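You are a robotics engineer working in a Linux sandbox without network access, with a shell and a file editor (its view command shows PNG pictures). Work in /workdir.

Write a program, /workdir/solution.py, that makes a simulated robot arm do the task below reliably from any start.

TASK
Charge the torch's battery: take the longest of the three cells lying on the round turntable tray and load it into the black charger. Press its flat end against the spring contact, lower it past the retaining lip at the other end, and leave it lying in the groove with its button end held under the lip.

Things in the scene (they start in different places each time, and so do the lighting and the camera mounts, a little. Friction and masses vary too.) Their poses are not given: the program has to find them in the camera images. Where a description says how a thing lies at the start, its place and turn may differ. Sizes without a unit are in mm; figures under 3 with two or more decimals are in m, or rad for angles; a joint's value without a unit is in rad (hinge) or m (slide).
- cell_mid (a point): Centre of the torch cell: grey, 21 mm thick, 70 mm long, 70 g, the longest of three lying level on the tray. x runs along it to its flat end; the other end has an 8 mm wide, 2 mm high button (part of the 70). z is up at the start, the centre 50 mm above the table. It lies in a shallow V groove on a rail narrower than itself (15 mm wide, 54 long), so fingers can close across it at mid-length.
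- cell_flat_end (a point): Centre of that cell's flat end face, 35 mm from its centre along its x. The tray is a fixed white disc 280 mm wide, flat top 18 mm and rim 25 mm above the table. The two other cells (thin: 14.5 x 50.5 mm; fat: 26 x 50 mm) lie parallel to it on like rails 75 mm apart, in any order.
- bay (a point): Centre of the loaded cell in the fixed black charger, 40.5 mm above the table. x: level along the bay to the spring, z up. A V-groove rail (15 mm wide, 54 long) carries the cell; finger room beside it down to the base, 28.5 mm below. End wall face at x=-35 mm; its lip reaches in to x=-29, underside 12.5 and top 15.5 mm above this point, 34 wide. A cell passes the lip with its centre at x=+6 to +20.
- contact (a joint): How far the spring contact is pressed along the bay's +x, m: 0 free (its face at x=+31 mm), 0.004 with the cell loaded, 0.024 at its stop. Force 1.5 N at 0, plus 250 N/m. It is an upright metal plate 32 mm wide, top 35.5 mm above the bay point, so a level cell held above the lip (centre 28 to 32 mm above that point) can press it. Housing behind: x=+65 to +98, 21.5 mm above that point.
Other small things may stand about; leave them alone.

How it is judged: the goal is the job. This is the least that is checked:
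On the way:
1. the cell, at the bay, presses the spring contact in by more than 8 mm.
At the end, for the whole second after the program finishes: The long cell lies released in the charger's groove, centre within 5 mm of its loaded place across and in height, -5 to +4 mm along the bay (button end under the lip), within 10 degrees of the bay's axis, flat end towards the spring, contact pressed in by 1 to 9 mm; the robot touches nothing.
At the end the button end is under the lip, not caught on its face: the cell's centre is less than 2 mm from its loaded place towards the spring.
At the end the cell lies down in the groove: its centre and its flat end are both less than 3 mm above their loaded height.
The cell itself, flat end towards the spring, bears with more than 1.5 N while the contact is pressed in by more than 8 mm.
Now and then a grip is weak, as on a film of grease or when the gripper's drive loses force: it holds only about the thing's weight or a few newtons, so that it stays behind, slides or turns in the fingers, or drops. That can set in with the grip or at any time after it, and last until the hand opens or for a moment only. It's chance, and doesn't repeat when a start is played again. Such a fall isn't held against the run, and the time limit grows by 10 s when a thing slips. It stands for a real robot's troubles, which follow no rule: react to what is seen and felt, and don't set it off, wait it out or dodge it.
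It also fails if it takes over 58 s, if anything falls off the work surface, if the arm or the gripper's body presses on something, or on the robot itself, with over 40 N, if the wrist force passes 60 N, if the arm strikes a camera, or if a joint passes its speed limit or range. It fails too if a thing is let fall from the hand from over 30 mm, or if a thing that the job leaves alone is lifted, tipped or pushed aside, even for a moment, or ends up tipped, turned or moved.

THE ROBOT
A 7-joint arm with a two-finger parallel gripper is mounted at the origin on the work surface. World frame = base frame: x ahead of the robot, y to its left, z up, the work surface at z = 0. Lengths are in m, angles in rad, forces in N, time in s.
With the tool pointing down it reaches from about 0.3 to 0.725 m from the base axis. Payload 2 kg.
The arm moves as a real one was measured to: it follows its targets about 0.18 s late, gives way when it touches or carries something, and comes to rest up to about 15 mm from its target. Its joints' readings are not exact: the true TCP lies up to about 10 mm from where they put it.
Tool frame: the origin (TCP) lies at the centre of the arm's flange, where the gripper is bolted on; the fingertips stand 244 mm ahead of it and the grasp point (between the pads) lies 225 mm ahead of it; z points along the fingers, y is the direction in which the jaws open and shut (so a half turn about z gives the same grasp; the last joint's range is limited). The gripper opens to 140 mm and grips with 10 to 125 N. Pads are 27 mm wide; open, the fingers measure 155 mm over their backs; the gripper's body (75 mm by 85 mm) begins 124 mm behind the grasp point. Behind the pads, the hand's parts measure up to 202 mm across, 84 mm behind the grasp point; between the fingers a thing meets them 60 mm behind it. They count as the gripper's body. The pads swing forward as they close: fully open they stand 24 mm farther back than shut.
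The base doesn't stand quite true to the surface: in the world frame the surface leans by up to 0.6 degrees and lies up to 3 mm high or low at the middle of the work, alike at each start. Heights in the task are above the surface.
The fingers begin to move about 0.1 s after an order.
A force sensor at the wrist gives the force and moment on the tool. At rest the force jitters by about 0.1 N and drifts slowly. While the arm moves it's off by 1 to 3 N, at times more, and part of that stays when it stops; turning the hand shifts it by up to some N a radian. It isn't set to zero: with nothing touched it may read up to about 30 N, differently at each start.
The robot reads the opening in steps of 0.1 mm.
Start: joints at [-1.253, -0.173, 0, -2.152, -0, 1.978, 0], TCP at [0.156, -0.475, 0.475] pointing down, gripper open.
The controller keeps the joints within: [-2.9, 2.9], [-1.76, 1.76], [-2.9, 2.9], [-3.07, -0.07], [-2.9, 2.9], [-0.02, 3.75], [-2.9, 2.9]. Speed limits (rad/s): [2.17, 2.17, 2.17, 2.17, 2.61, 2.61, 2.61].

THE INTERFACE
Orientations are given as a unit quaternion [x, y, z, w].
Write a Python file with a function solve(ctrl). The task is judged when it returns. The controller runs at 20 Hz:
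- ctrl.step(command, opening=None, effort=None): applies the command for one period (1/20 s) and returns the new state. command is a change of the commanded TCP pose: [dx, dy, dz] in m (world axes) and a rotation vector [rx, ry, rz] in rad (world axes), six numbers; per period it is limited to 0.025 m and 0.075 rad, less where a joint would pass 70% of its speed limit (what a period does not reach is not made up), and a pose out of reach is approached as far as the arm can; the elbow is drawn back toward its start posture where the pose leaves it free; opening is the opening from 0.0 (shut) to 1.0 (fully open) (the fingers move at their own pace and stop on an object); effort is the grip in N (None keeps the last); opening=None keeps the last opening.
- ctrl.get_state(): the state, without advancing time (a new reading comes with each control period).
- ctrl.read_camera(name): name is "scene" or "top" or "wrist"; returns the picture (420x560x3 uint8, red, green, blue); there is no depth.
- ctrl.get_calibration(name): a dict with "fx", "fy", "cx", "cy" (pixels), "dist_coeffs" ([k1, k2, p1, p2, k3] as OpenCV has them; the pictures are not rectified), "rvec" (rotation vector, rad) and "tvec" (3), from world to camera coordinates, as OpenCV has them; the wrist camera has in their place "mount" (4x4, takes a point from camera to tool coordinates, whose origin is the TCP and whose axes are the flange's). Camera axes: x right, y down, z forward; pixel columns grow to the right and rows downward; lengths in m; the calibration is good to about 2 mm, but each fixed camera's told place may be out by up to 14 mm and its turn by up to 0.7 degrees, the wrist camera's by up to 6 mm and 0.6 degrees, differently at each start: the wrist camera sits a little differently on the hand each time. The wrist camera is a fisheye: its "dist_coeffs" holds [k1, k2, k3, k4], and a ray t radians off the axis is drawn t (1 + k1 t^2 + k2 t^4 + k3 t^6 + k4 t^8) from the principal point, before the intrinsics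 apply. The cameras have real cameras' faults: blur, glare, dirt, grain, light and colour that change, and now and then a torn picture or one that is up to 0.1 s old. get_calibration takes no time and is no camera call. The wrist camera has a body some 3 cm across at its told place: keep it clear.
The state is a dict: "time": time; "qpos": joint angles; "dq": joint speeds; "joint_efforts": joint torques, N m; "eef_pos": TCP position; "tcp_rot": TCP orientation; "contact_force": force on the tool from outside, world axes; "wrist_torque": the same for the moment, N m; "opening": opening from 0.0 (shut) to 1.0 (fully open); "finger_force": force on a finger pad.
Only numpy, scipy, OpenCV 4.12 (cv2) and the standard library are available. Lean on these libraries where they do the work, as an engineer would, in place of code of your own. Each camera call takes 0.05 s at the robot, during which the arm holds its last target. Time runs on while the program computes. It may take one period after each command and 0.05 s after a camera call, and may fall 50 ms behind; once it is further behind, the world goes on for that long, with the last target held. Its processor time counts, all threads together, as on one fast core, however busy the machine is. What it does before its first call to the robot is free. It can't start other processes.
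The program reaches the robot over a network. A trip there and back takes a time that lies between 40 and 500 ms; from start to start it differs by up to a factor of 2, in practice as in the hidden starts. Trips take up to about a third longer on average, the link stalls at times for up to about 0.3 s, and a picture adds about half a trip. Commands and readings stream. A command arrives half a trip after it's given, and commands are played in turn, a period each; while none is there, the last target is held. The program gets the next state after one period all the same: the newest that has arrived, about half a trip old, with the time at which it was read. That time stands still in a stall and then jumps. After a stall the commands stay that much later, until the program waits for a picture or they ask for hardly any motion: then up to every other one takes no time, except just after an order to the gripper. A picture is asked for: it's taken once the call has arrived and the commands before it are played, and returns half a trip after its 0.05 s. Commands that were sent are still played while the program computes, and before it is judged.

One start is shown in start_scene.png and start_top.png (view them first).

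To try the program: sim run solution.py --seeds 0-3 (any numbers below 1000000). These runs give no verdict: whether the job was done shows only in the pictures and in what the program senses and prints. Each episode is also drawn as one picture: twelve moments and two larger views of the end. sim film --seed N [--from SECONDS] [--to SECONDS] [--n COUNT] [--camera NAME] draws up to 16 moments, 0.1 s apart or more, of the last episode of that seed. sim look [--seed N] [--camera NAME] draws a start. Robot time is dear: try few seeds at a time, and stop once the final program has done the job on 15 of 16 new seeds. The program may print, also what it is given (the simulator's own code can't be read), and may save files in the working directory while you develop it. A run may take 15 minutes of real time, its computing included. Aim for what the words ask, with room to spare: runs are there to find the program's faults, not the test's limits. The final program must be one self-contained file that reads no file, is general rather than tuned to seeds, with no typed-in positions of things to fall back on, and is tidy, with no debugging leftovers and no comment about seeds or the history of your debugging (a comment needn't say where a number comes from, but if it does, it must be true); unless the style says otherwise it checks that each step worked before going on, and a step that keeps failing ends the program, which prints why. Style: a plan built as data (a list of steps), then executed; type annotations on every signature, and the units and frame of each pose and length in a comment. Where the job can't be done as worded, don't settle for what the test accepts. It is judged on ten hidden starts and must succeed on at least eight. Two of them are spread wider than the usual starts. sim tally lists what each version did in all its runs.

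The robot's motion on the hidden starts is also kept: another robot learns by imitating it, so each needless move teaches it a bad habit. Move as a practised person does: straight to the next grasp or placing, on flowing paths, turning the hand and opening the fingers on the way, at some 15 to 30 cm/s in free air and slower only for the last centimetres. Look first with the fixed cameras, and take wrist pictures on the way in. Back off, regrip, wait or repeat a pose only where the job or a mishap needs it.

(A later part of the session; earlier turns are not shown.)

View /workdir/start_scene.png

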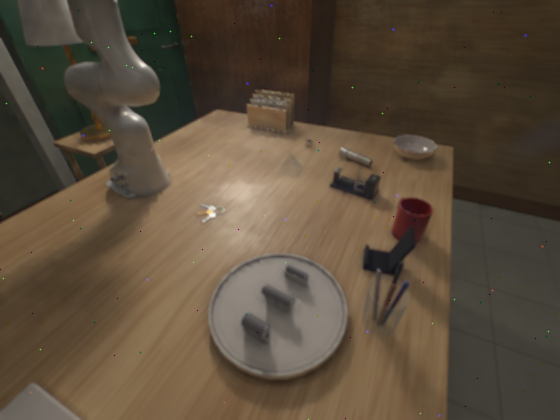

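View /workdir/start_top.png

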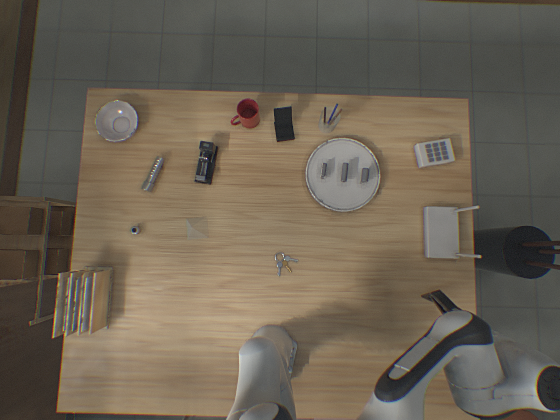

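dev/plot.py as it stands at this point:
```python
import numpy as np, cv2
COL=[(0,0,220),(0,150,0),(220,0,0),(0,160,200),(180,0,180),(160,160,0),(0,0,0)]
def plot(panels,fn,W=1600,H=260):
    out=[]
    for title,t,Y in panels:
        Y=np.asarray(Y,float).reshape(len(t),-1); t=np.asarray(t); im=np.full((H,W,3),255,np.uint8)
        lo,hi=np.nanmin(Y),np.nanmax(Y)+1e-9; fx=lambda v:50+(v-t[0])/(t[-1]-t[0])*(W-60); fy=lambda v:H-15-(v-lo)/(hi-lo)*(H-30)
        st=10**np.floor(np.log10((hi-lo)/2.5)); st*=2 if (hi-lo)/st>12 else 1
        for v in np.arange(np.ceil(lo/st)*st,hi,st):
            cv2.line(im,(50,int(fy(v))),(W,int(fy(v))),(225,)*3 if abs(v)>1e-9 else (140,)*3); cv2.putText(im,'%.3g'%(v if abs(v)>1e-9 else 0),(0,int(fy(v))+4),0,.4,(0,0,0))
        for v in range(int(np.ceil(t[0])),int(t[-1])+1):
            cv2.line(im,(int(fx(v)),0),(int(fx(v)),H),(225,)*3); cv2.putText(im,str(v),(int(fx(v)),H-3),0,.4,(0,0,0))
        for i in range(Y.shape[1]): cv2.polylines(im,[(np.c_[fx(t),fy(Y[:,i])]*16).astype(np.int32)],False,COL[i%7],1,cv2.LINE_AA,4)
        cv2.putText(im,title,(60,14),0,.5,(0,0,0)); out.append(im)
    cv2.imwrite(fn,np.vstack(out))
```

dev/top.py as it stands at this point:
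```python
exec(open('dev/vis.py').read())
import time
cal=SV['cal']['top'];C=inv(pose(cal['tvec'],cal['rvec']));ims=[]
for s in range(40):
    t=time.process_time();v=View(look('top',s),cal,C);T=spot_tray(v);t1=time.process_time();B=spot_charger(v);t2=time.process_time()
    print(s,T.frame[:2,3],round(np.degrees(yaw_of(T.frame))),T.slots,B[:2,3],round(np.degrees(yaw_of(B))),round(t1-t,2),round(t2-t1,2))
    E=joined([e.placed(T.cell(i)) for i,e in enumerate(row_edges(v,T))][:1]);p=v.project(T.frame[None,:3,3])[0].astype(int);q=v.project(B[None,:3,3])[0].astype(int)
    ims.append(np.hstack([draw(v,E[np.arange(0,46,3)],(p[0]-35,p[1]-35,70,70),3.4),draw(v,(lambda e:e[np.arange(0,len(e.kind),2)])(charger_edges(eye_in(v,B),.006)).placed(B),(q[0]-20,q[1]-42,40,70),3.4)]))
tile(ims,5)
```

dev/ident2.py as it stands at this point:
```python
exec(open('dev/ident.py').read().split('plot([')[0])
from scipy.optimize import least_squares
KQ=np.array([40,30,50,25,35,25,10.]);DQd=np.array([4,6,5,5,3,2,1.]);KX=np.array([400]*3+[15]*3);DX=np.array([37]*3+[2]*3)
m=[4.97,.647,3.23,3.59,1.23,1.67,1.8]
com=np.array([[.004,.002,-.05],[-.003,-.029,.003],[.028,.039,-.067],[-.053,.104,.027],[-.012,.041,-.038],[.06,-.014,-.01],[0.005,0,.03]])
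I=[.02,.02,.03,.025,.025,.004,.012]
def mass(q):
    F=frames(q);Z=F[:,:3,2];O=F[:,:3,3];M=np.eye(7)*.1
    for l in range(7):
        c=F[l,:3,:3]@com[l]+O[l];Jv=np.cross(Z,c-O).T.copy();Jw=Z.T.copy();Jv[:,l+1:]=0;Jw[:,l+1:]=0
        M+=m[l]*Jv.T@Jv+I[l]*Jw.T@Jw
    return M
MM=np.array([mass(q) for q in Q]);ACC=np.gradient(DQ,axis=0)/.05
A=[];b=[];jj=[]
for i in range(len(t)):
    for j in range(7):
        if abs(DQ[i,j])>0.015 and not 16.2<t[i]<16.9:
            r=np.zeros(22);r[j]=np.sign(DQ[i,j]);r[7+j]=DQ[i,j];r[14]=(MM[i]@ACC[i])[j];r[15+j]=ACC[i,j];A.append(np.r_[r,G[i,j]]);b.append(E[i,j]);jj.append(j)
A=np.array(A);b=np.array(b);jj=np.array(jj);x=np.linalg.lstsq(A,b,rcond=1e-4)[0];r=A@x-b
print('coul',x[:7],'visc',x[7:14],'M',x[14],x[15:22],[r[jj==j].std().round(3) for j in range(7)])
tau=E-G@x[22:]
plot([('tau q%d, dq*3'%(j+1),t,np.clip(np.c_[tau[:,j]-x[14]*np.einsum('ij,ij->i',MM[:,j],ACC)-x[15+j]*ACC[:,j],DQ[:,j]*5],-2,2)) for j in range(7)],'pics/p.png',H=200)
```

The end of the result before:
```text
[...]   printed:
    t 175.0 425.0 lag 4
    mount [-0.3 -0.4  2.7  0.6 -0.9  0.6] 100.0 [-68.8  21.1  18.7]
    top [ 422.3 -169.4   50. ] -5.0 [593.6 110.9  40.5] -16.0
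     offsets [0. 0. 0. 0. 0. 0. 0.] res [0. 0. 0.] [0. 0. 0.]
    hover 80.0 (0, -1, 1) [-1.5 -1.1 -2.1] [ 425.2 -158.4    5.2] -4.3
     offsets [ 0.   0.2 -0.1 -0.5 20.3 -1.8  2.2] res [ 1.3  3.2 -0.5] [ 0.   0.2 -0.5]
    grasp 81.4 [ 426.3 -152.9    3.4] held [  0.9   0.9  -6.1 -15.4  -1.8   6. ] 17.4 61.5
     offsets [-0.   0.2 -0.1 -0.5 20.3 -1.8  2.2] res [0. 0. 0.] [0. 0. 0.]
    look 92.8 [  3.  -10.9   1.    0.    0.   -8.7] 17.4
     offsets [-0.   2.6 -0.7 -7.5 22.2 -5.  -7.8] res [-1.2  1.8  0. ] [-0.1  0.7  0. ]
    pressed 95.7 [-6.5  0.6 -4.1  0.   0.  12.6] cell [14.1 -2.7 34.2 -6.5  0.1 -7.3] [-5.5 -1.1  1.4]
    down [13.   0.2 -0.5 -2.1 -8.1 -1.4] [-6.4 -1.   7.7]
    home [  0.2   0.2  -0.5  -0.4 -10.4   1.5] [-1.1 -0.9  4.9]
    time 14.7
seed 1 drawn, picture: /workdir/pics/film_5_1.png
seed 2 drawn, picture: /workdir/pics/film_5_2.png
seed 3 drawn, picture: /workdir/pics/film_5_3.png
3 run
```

```bash
cd /workdir; cat > dev/show.py <<'E'
exec(open('dev/vis.py').read())
sys.path.insert(0,'dev');from plot import plot
fs=sorted(glob.glob('data/n_*'))[-int(sys.argv[1]):];ims=[];pan=[]
for f in fs:
    d=pickle.load(open(f,'rb'))
    for r in d['rec']:
        if r['tag'] in('step','start'):continue
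        im=r['rgb'][130:350,170:450,::-1] if r['tag']!='look' else cv2.resize(r['rgb'][60:390,110:530,::-1],(280,220))
        im=cv2.convertScaleAbs(im,alpha=min(3,240/np.percentile(im,99)));ims.append(cv2.resize(im,None,fx=1.7,fy=1.7,interpolation=cv2.INTER_CUBIC))
    S=[r for r in d['rec'] if r['tag']=='step'];t=[r['state']['time'] for r in S];B=S[-1]['bay']
    pan+=[('hand in bay, goal',t,np.clip([np.r_[transform(inv(B),r['hand'][:3,3]),transform(inv(B),r['goal'][:3,3])]*1e3 for r in S],-20,50)),('F',t,[r['force']@B[:3,:3] for r in S])]
n=len(fs);ims=[ims[j*7+i] for i in range(7) for j in range(n)]
tile(ims,n);plot(pan,'pics/p.png',H=280)
E
python3 dev/show.py 3
```

View /workdir/pics/m.png

View /workdir/pics/p.png

View /workdir/pics/film_5_2.png

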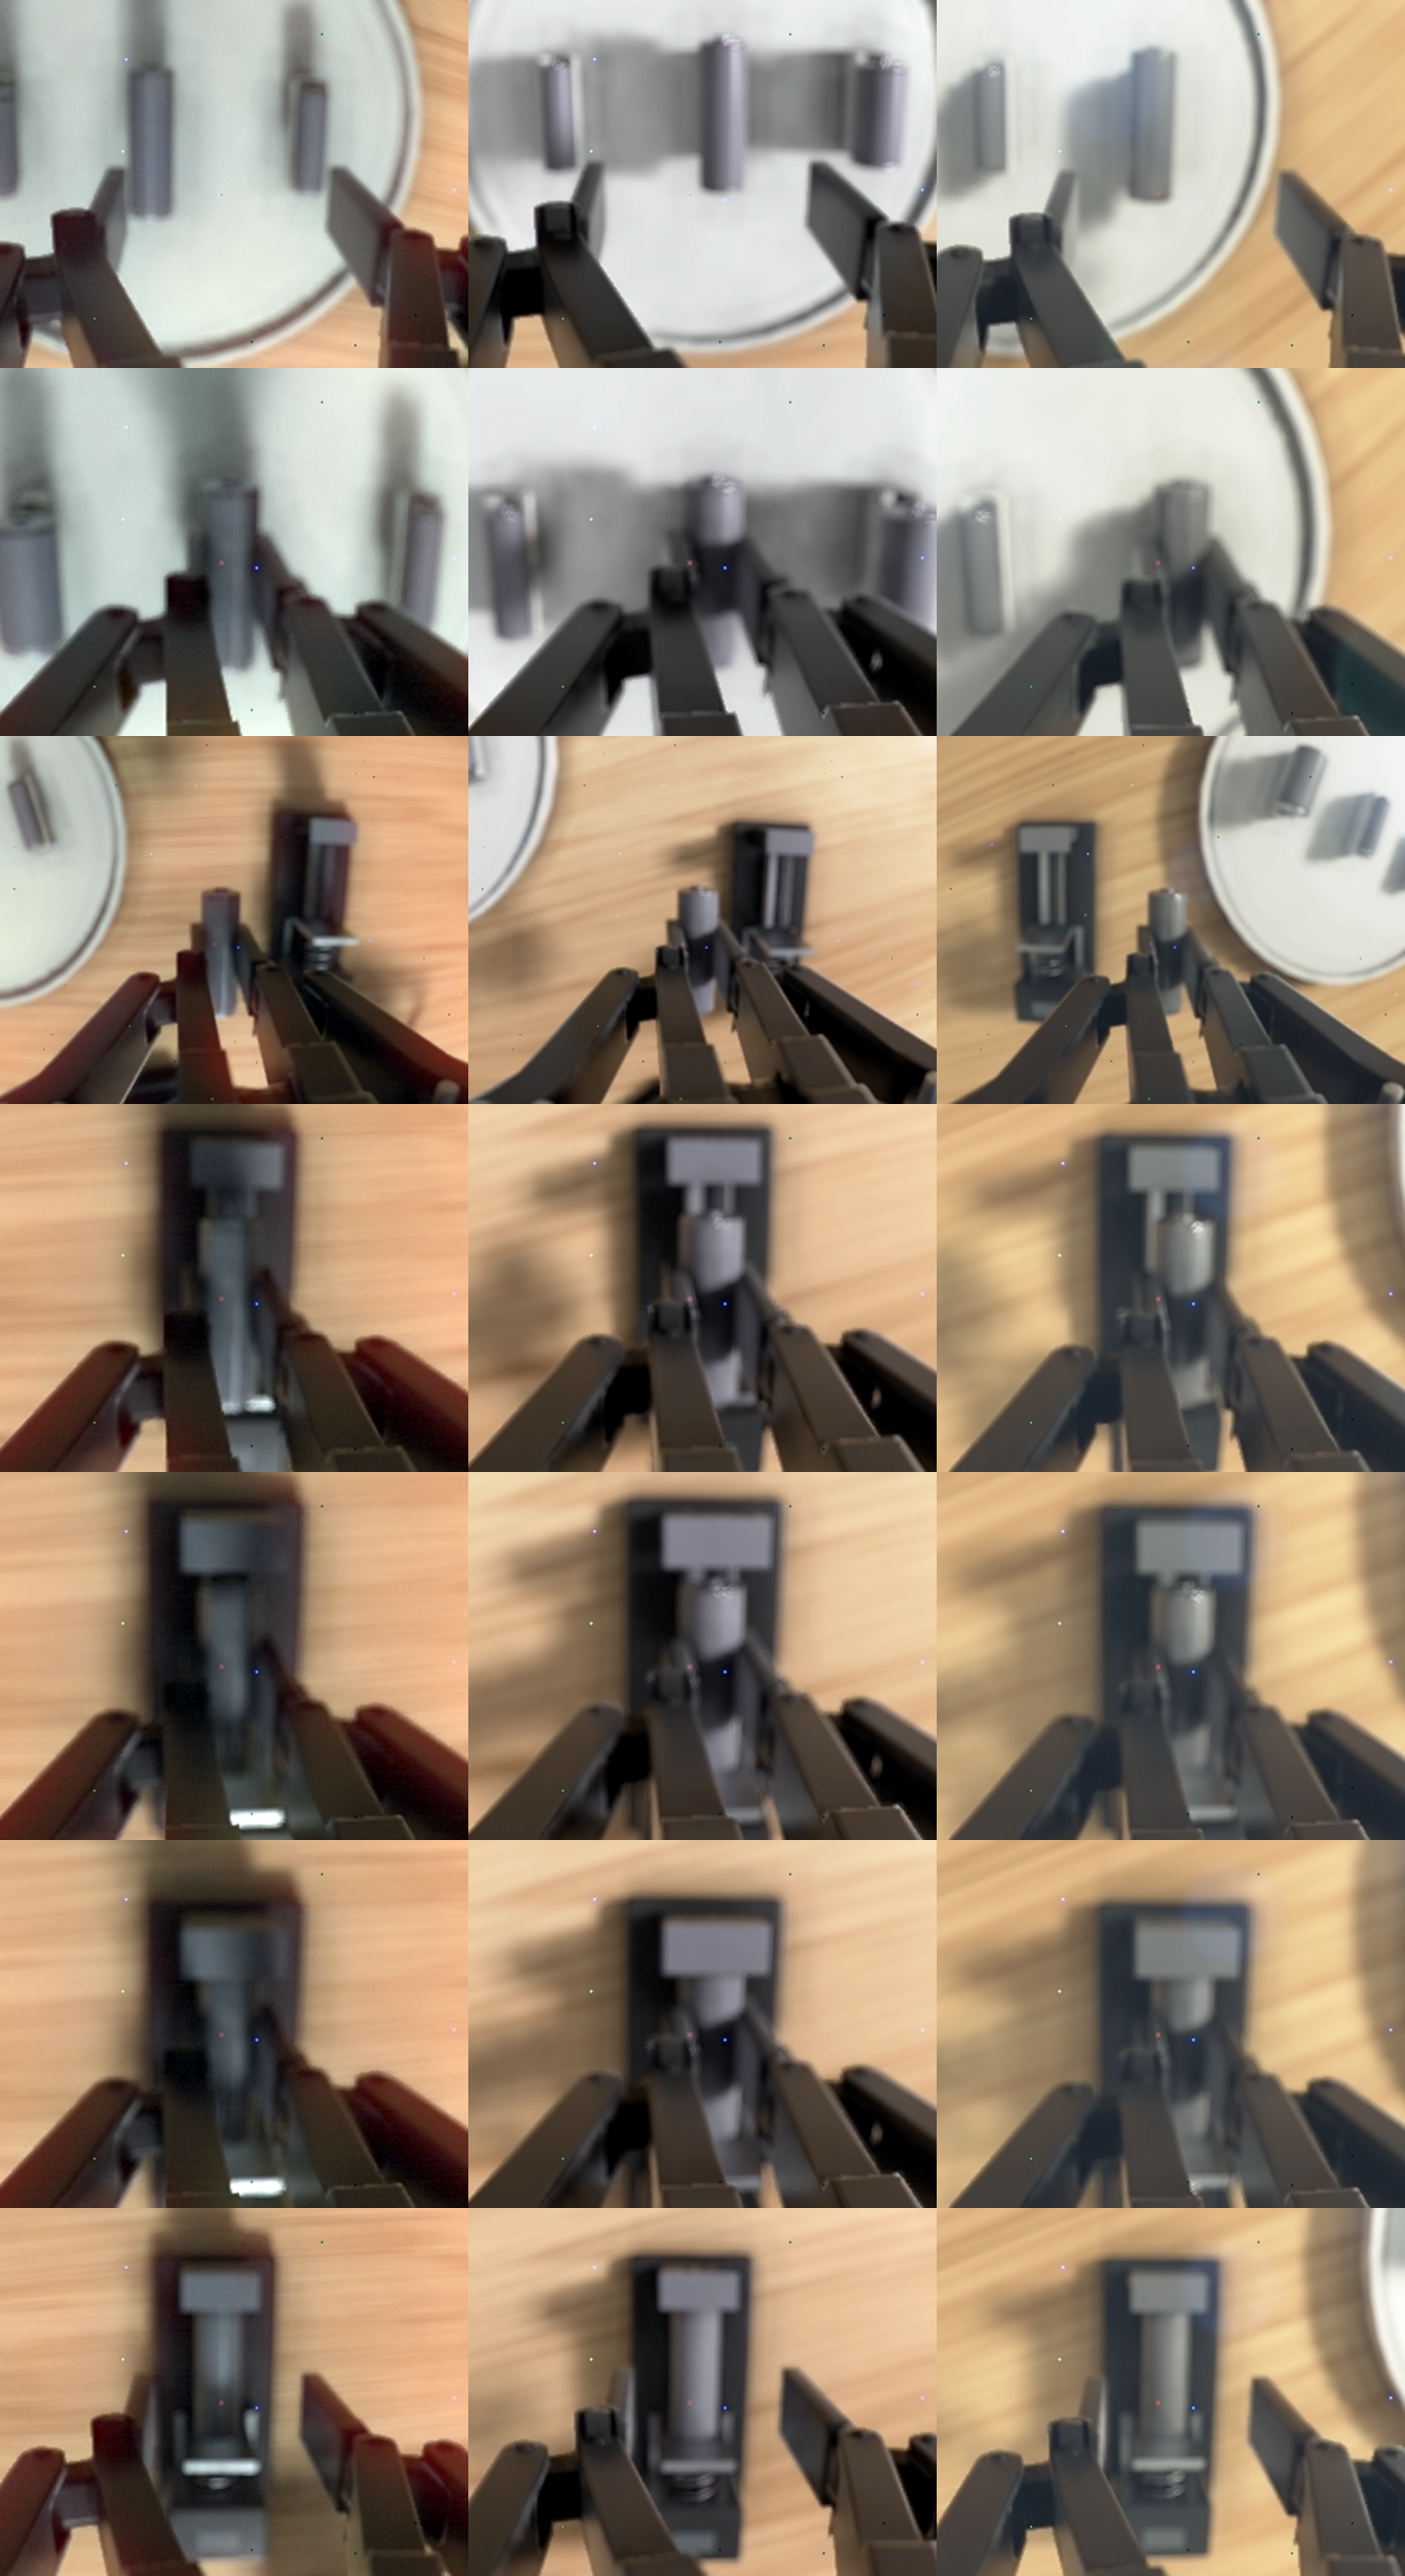

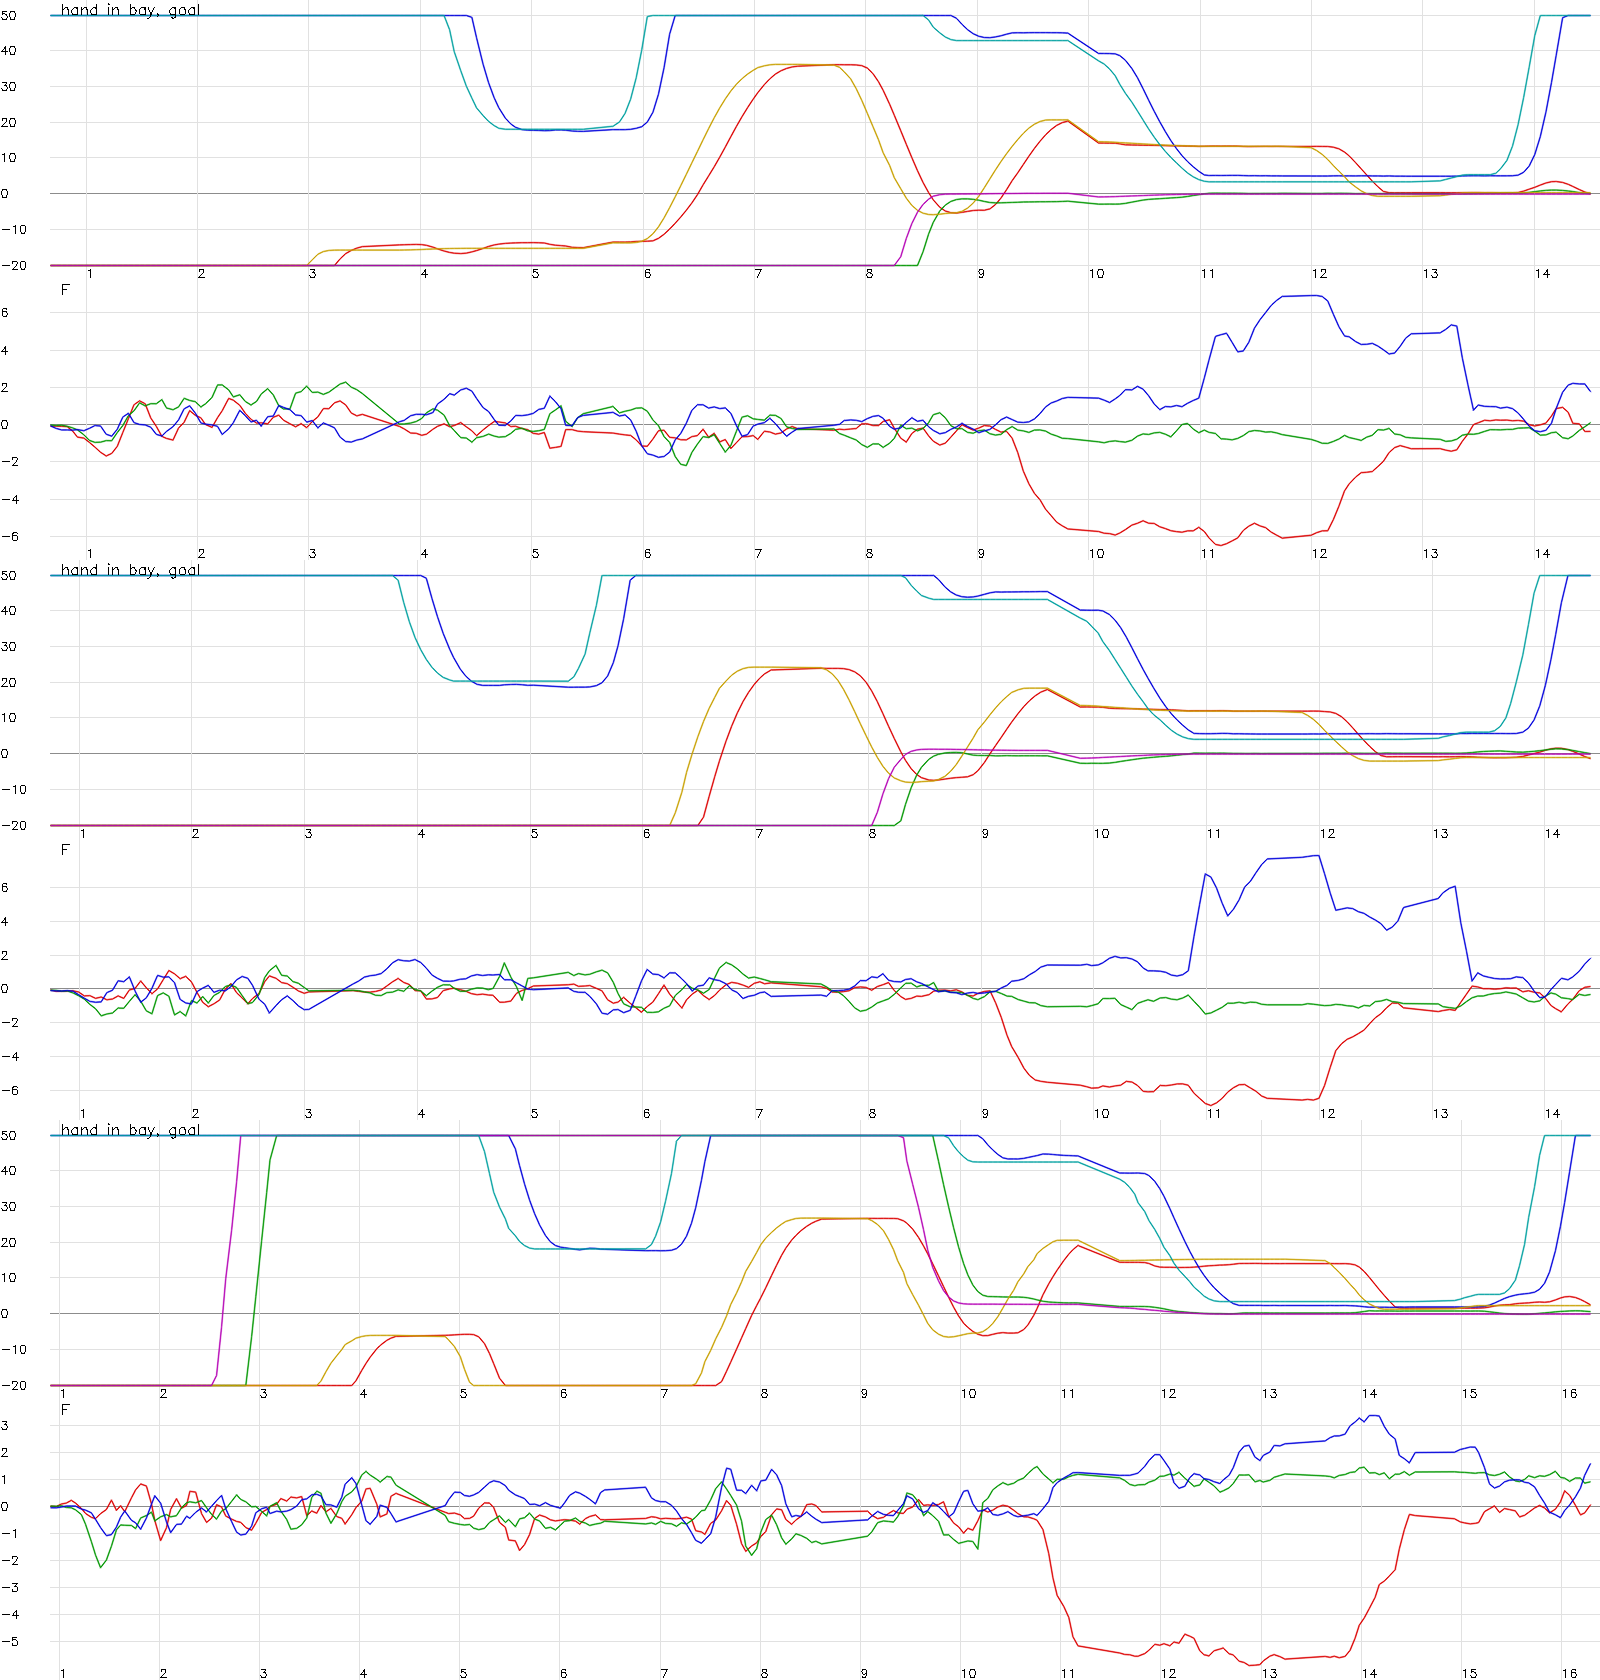

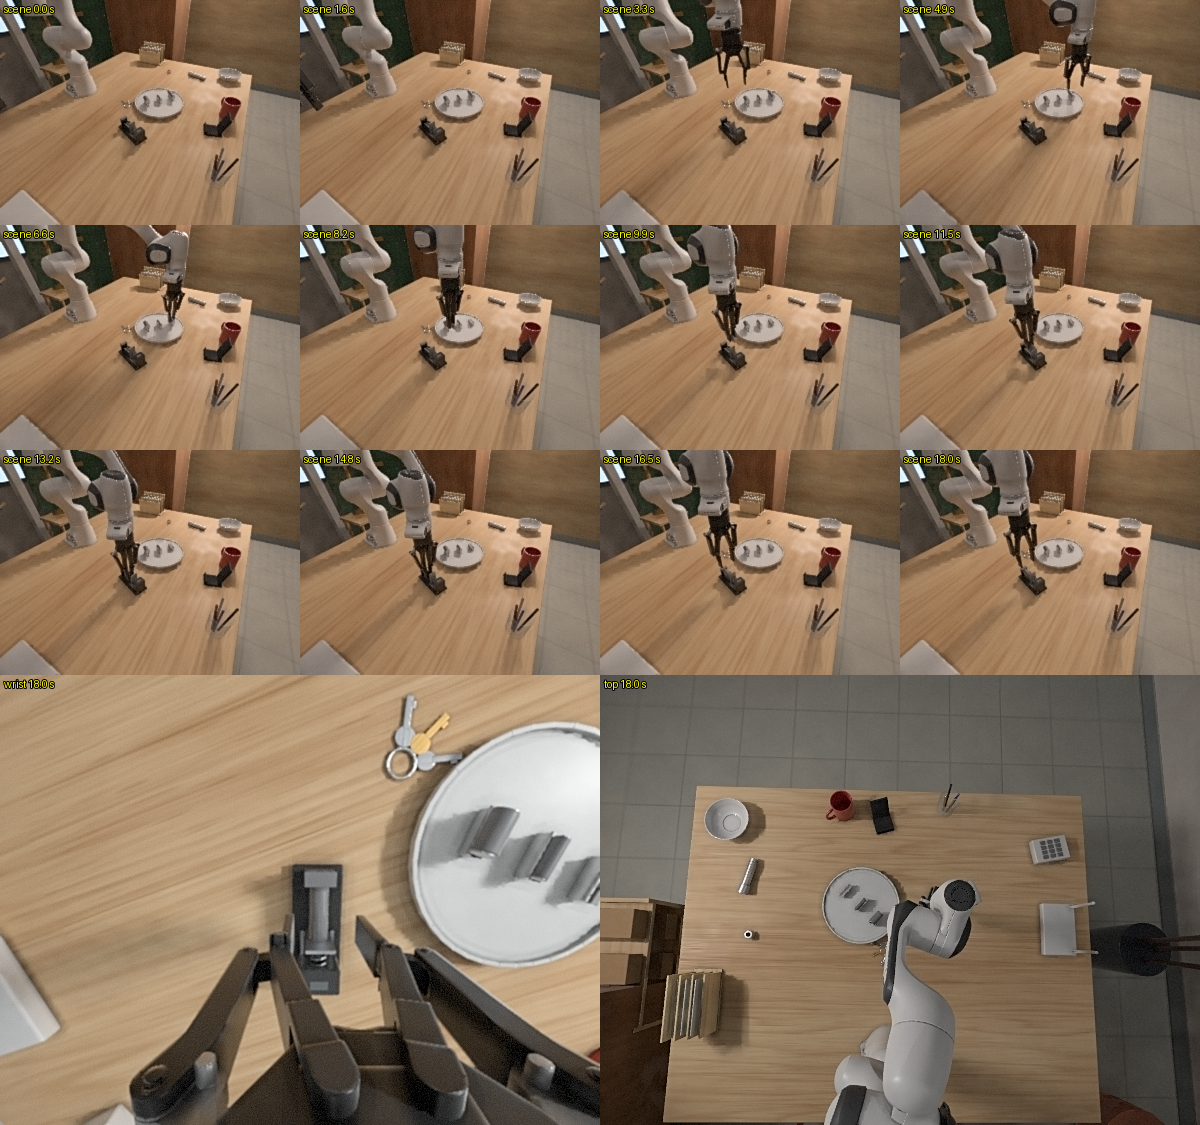

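```bash
cd /workdir; cat > dev/z.py <<'E'
exec(open('dev/vis.py').read())
ims=[]
for f in sorted(glob.glob('data/n_*'))[-3:]:
    d=pickle.load(open(f,'rb'));R={r['tag']:r for r in d['rec']}
    for tag in('hover','grasp','look','pressed'):
        r=R[tag];v=View(r['rgb'],d['cal']['wrist'],r['camera']);C=r['tool']@HAND_IN_TOOL@R['look']['held'] if tag!='hover' else Tray(*R['grasp']['tray']).cell()
        P=C@pose((-.045,.02,0),(0,0,0))@pose((0,0,0),(0,0,-np.pi/2))
        im=v.plan(r['rgb'],P,.00015,(266,600))[...,::-1];im=cv2.convertScaleAbs(im,alpha=min(3,240/np.percentile(im,99)))
        for x in(-35,-33,35): im[int((x+45)/.15),:40]=(0,255,0)
        ims.append(im)
    S=[r for r in d['rec'] if r['tag']=='step'];print([(round(r['state']['time'],2),round(r['state']['opening']*140,1),round(r['state']['finger_force'])) for r in S if 10<r['state']['opening']*140<74][:45])
tile(ims,6)
E
python3 dev/z.py
```

View /workdir/pics/m.png

```text
[(4.01, 67.1, 0), (4.05, 56.8, 0), (4.11, 48.3, 0), (4.15, 48.0, 0), (4.21, 48.0, 0), (4.26, 48.0, 0), (4.3, 48.0, 0), (4.36, 48.0, 0), (4.41, 48.0, 0), (4.46, 48.0, 0), (4.5, 48.0, 0), (4.56, 48.0, 0), (4.61, 48.0, 0), (4.66, 48.0, 0), (4.7, 48.0, 0), (4.76, 48.0, 0), (4.81, 48.0, 0), (4.85, 48.0, 0), (4.91, 48.0, 0), (4.96, 48.0, 0), (5.01, 48.0, 0), (5.06, 42.1, 0), (5.11, 29.8, 0), (5.16, 18.2, 44), (5.21, 17.4, 62), (5.26, 17.4, 62), (5.3, 17.4, 62), (5.36, 17.4, 62), (5.41, 17.4, 62), (5.46, 17.4, 62), (5.72, 17.4, 62), (5.78, 17.4, 62), (5.83, 17.4, 62), (5.88, 17.4, 62), (5.93, 17.4, 62), (5.98, 17.4, 62), (6.03, 17.4, 62), (6.08, 17.4, 62), (6.13, 17.4, 62), (6.18, 17.4, 62), (6.23, 17.4, 62), (6.28, 17.4, 62), (6.33, 17.4, 62), (6.38, 17.4, 62), (6.43, 17.4, 62)]
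[(3.67, 63.0, 0), (3.73, 50.6, 0), (3.77, 48.1, 0), (3.83, 48.0, 0), (3.88, 48.0, 0), (3.92, 48.0, 0), (3.98, 48.0, 0), (4.03, 48.0, 0), (4.08, 48.0, 0), (4.12, 48.0, 0), (4.17, 48.0, 0), (4.22, 48.0, 0), (4.28, 48.0, 0), (4.32, 48.0, 0), (4.38, 48.0, 0), (4.42, 48.0, 0), (4.47, 48.0, 0), (4.53, 48.0, 0), (4.58, 48.0, 0), (4.62, 47.1, 0), (4.67, 38.1, 0), (4.72, 23.6, 0), (4.77, 17.4, 61), (4.83, 17.4, 62), (4.88, 17.4, 61), (4.92, 17.4, 61), (4.97, 17.4, 61), (5.03, 17.4, 61), (5.33, 17.4, 61), (5.38, 17.4, 61), (5.42, 17.4, 61), (5.48, 17.4, 61), (5.53, 17.4, 61), (5.58, 17.4, 61), (5.63, 17.4, 61), (5.68, 17.4, 61), (5.73, 17.4, 61), (5.78, 17.4, 61), (5.83, 17.4, 61), (5.88, 17.4, 61), (5.93, 17.4, 61), (5.98, 17.4, 61), (6.03, 17.4, 61), (6.08, 17.4, 61), (6.13, 17.4, 61)]
[(5.13, 67.1, 0), (5.18, 54.7, 0), (5.24, 48.1, 0), (5.29, 48.0, 0), (5.33, 48.0, 0), (5.39, 48.0, 0), (5.45, 48.0, 0), (5.48, 48.0, 0), (5.55, 48.0, 0), (5.59, 48.0, 0), (5.64, 48.0, 0), (5.69, 48.0, 0), (5.74, 48.0, 0), (5.79, 48.0, 0), (5.85, 48.0, 0), (5.9, 48.0, 0), (5.95, 48.0, 0), (6.0, 48.0, 0), (6.04, 48.0, 0), (6.09, 48.0, 0), (6.15, 38.1, 0), (6.19, 27.7, 0), (6.25, 17.2, 61), (6.29, 17.2, 61), (6.35, 17.2, 61), (6.4, 17.2, 62), (6.44, 17.2, 61), (6.85, 17.2, 61), (6.91, 17.2, 61), (6.95, 17.2, 61), (7.0, 17.2, 61), (7.05, 17.2, 61), (7.11, 17.2, 61), (7.16, 17.2, 61), (7.21, 17.2, 61), (7.26, 17.2, 61), (7.31, 17.2, 61), (7.35, 17.2, 61), (7.41, 17.2, 61), (7.44, 17.2, 61), (7.5, 17.2, 61), (7.55, 17.2, 61), (7.61, 17.2, 61), (7.66, 17.2, 61), (7.7, 17.2, 61)]
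```

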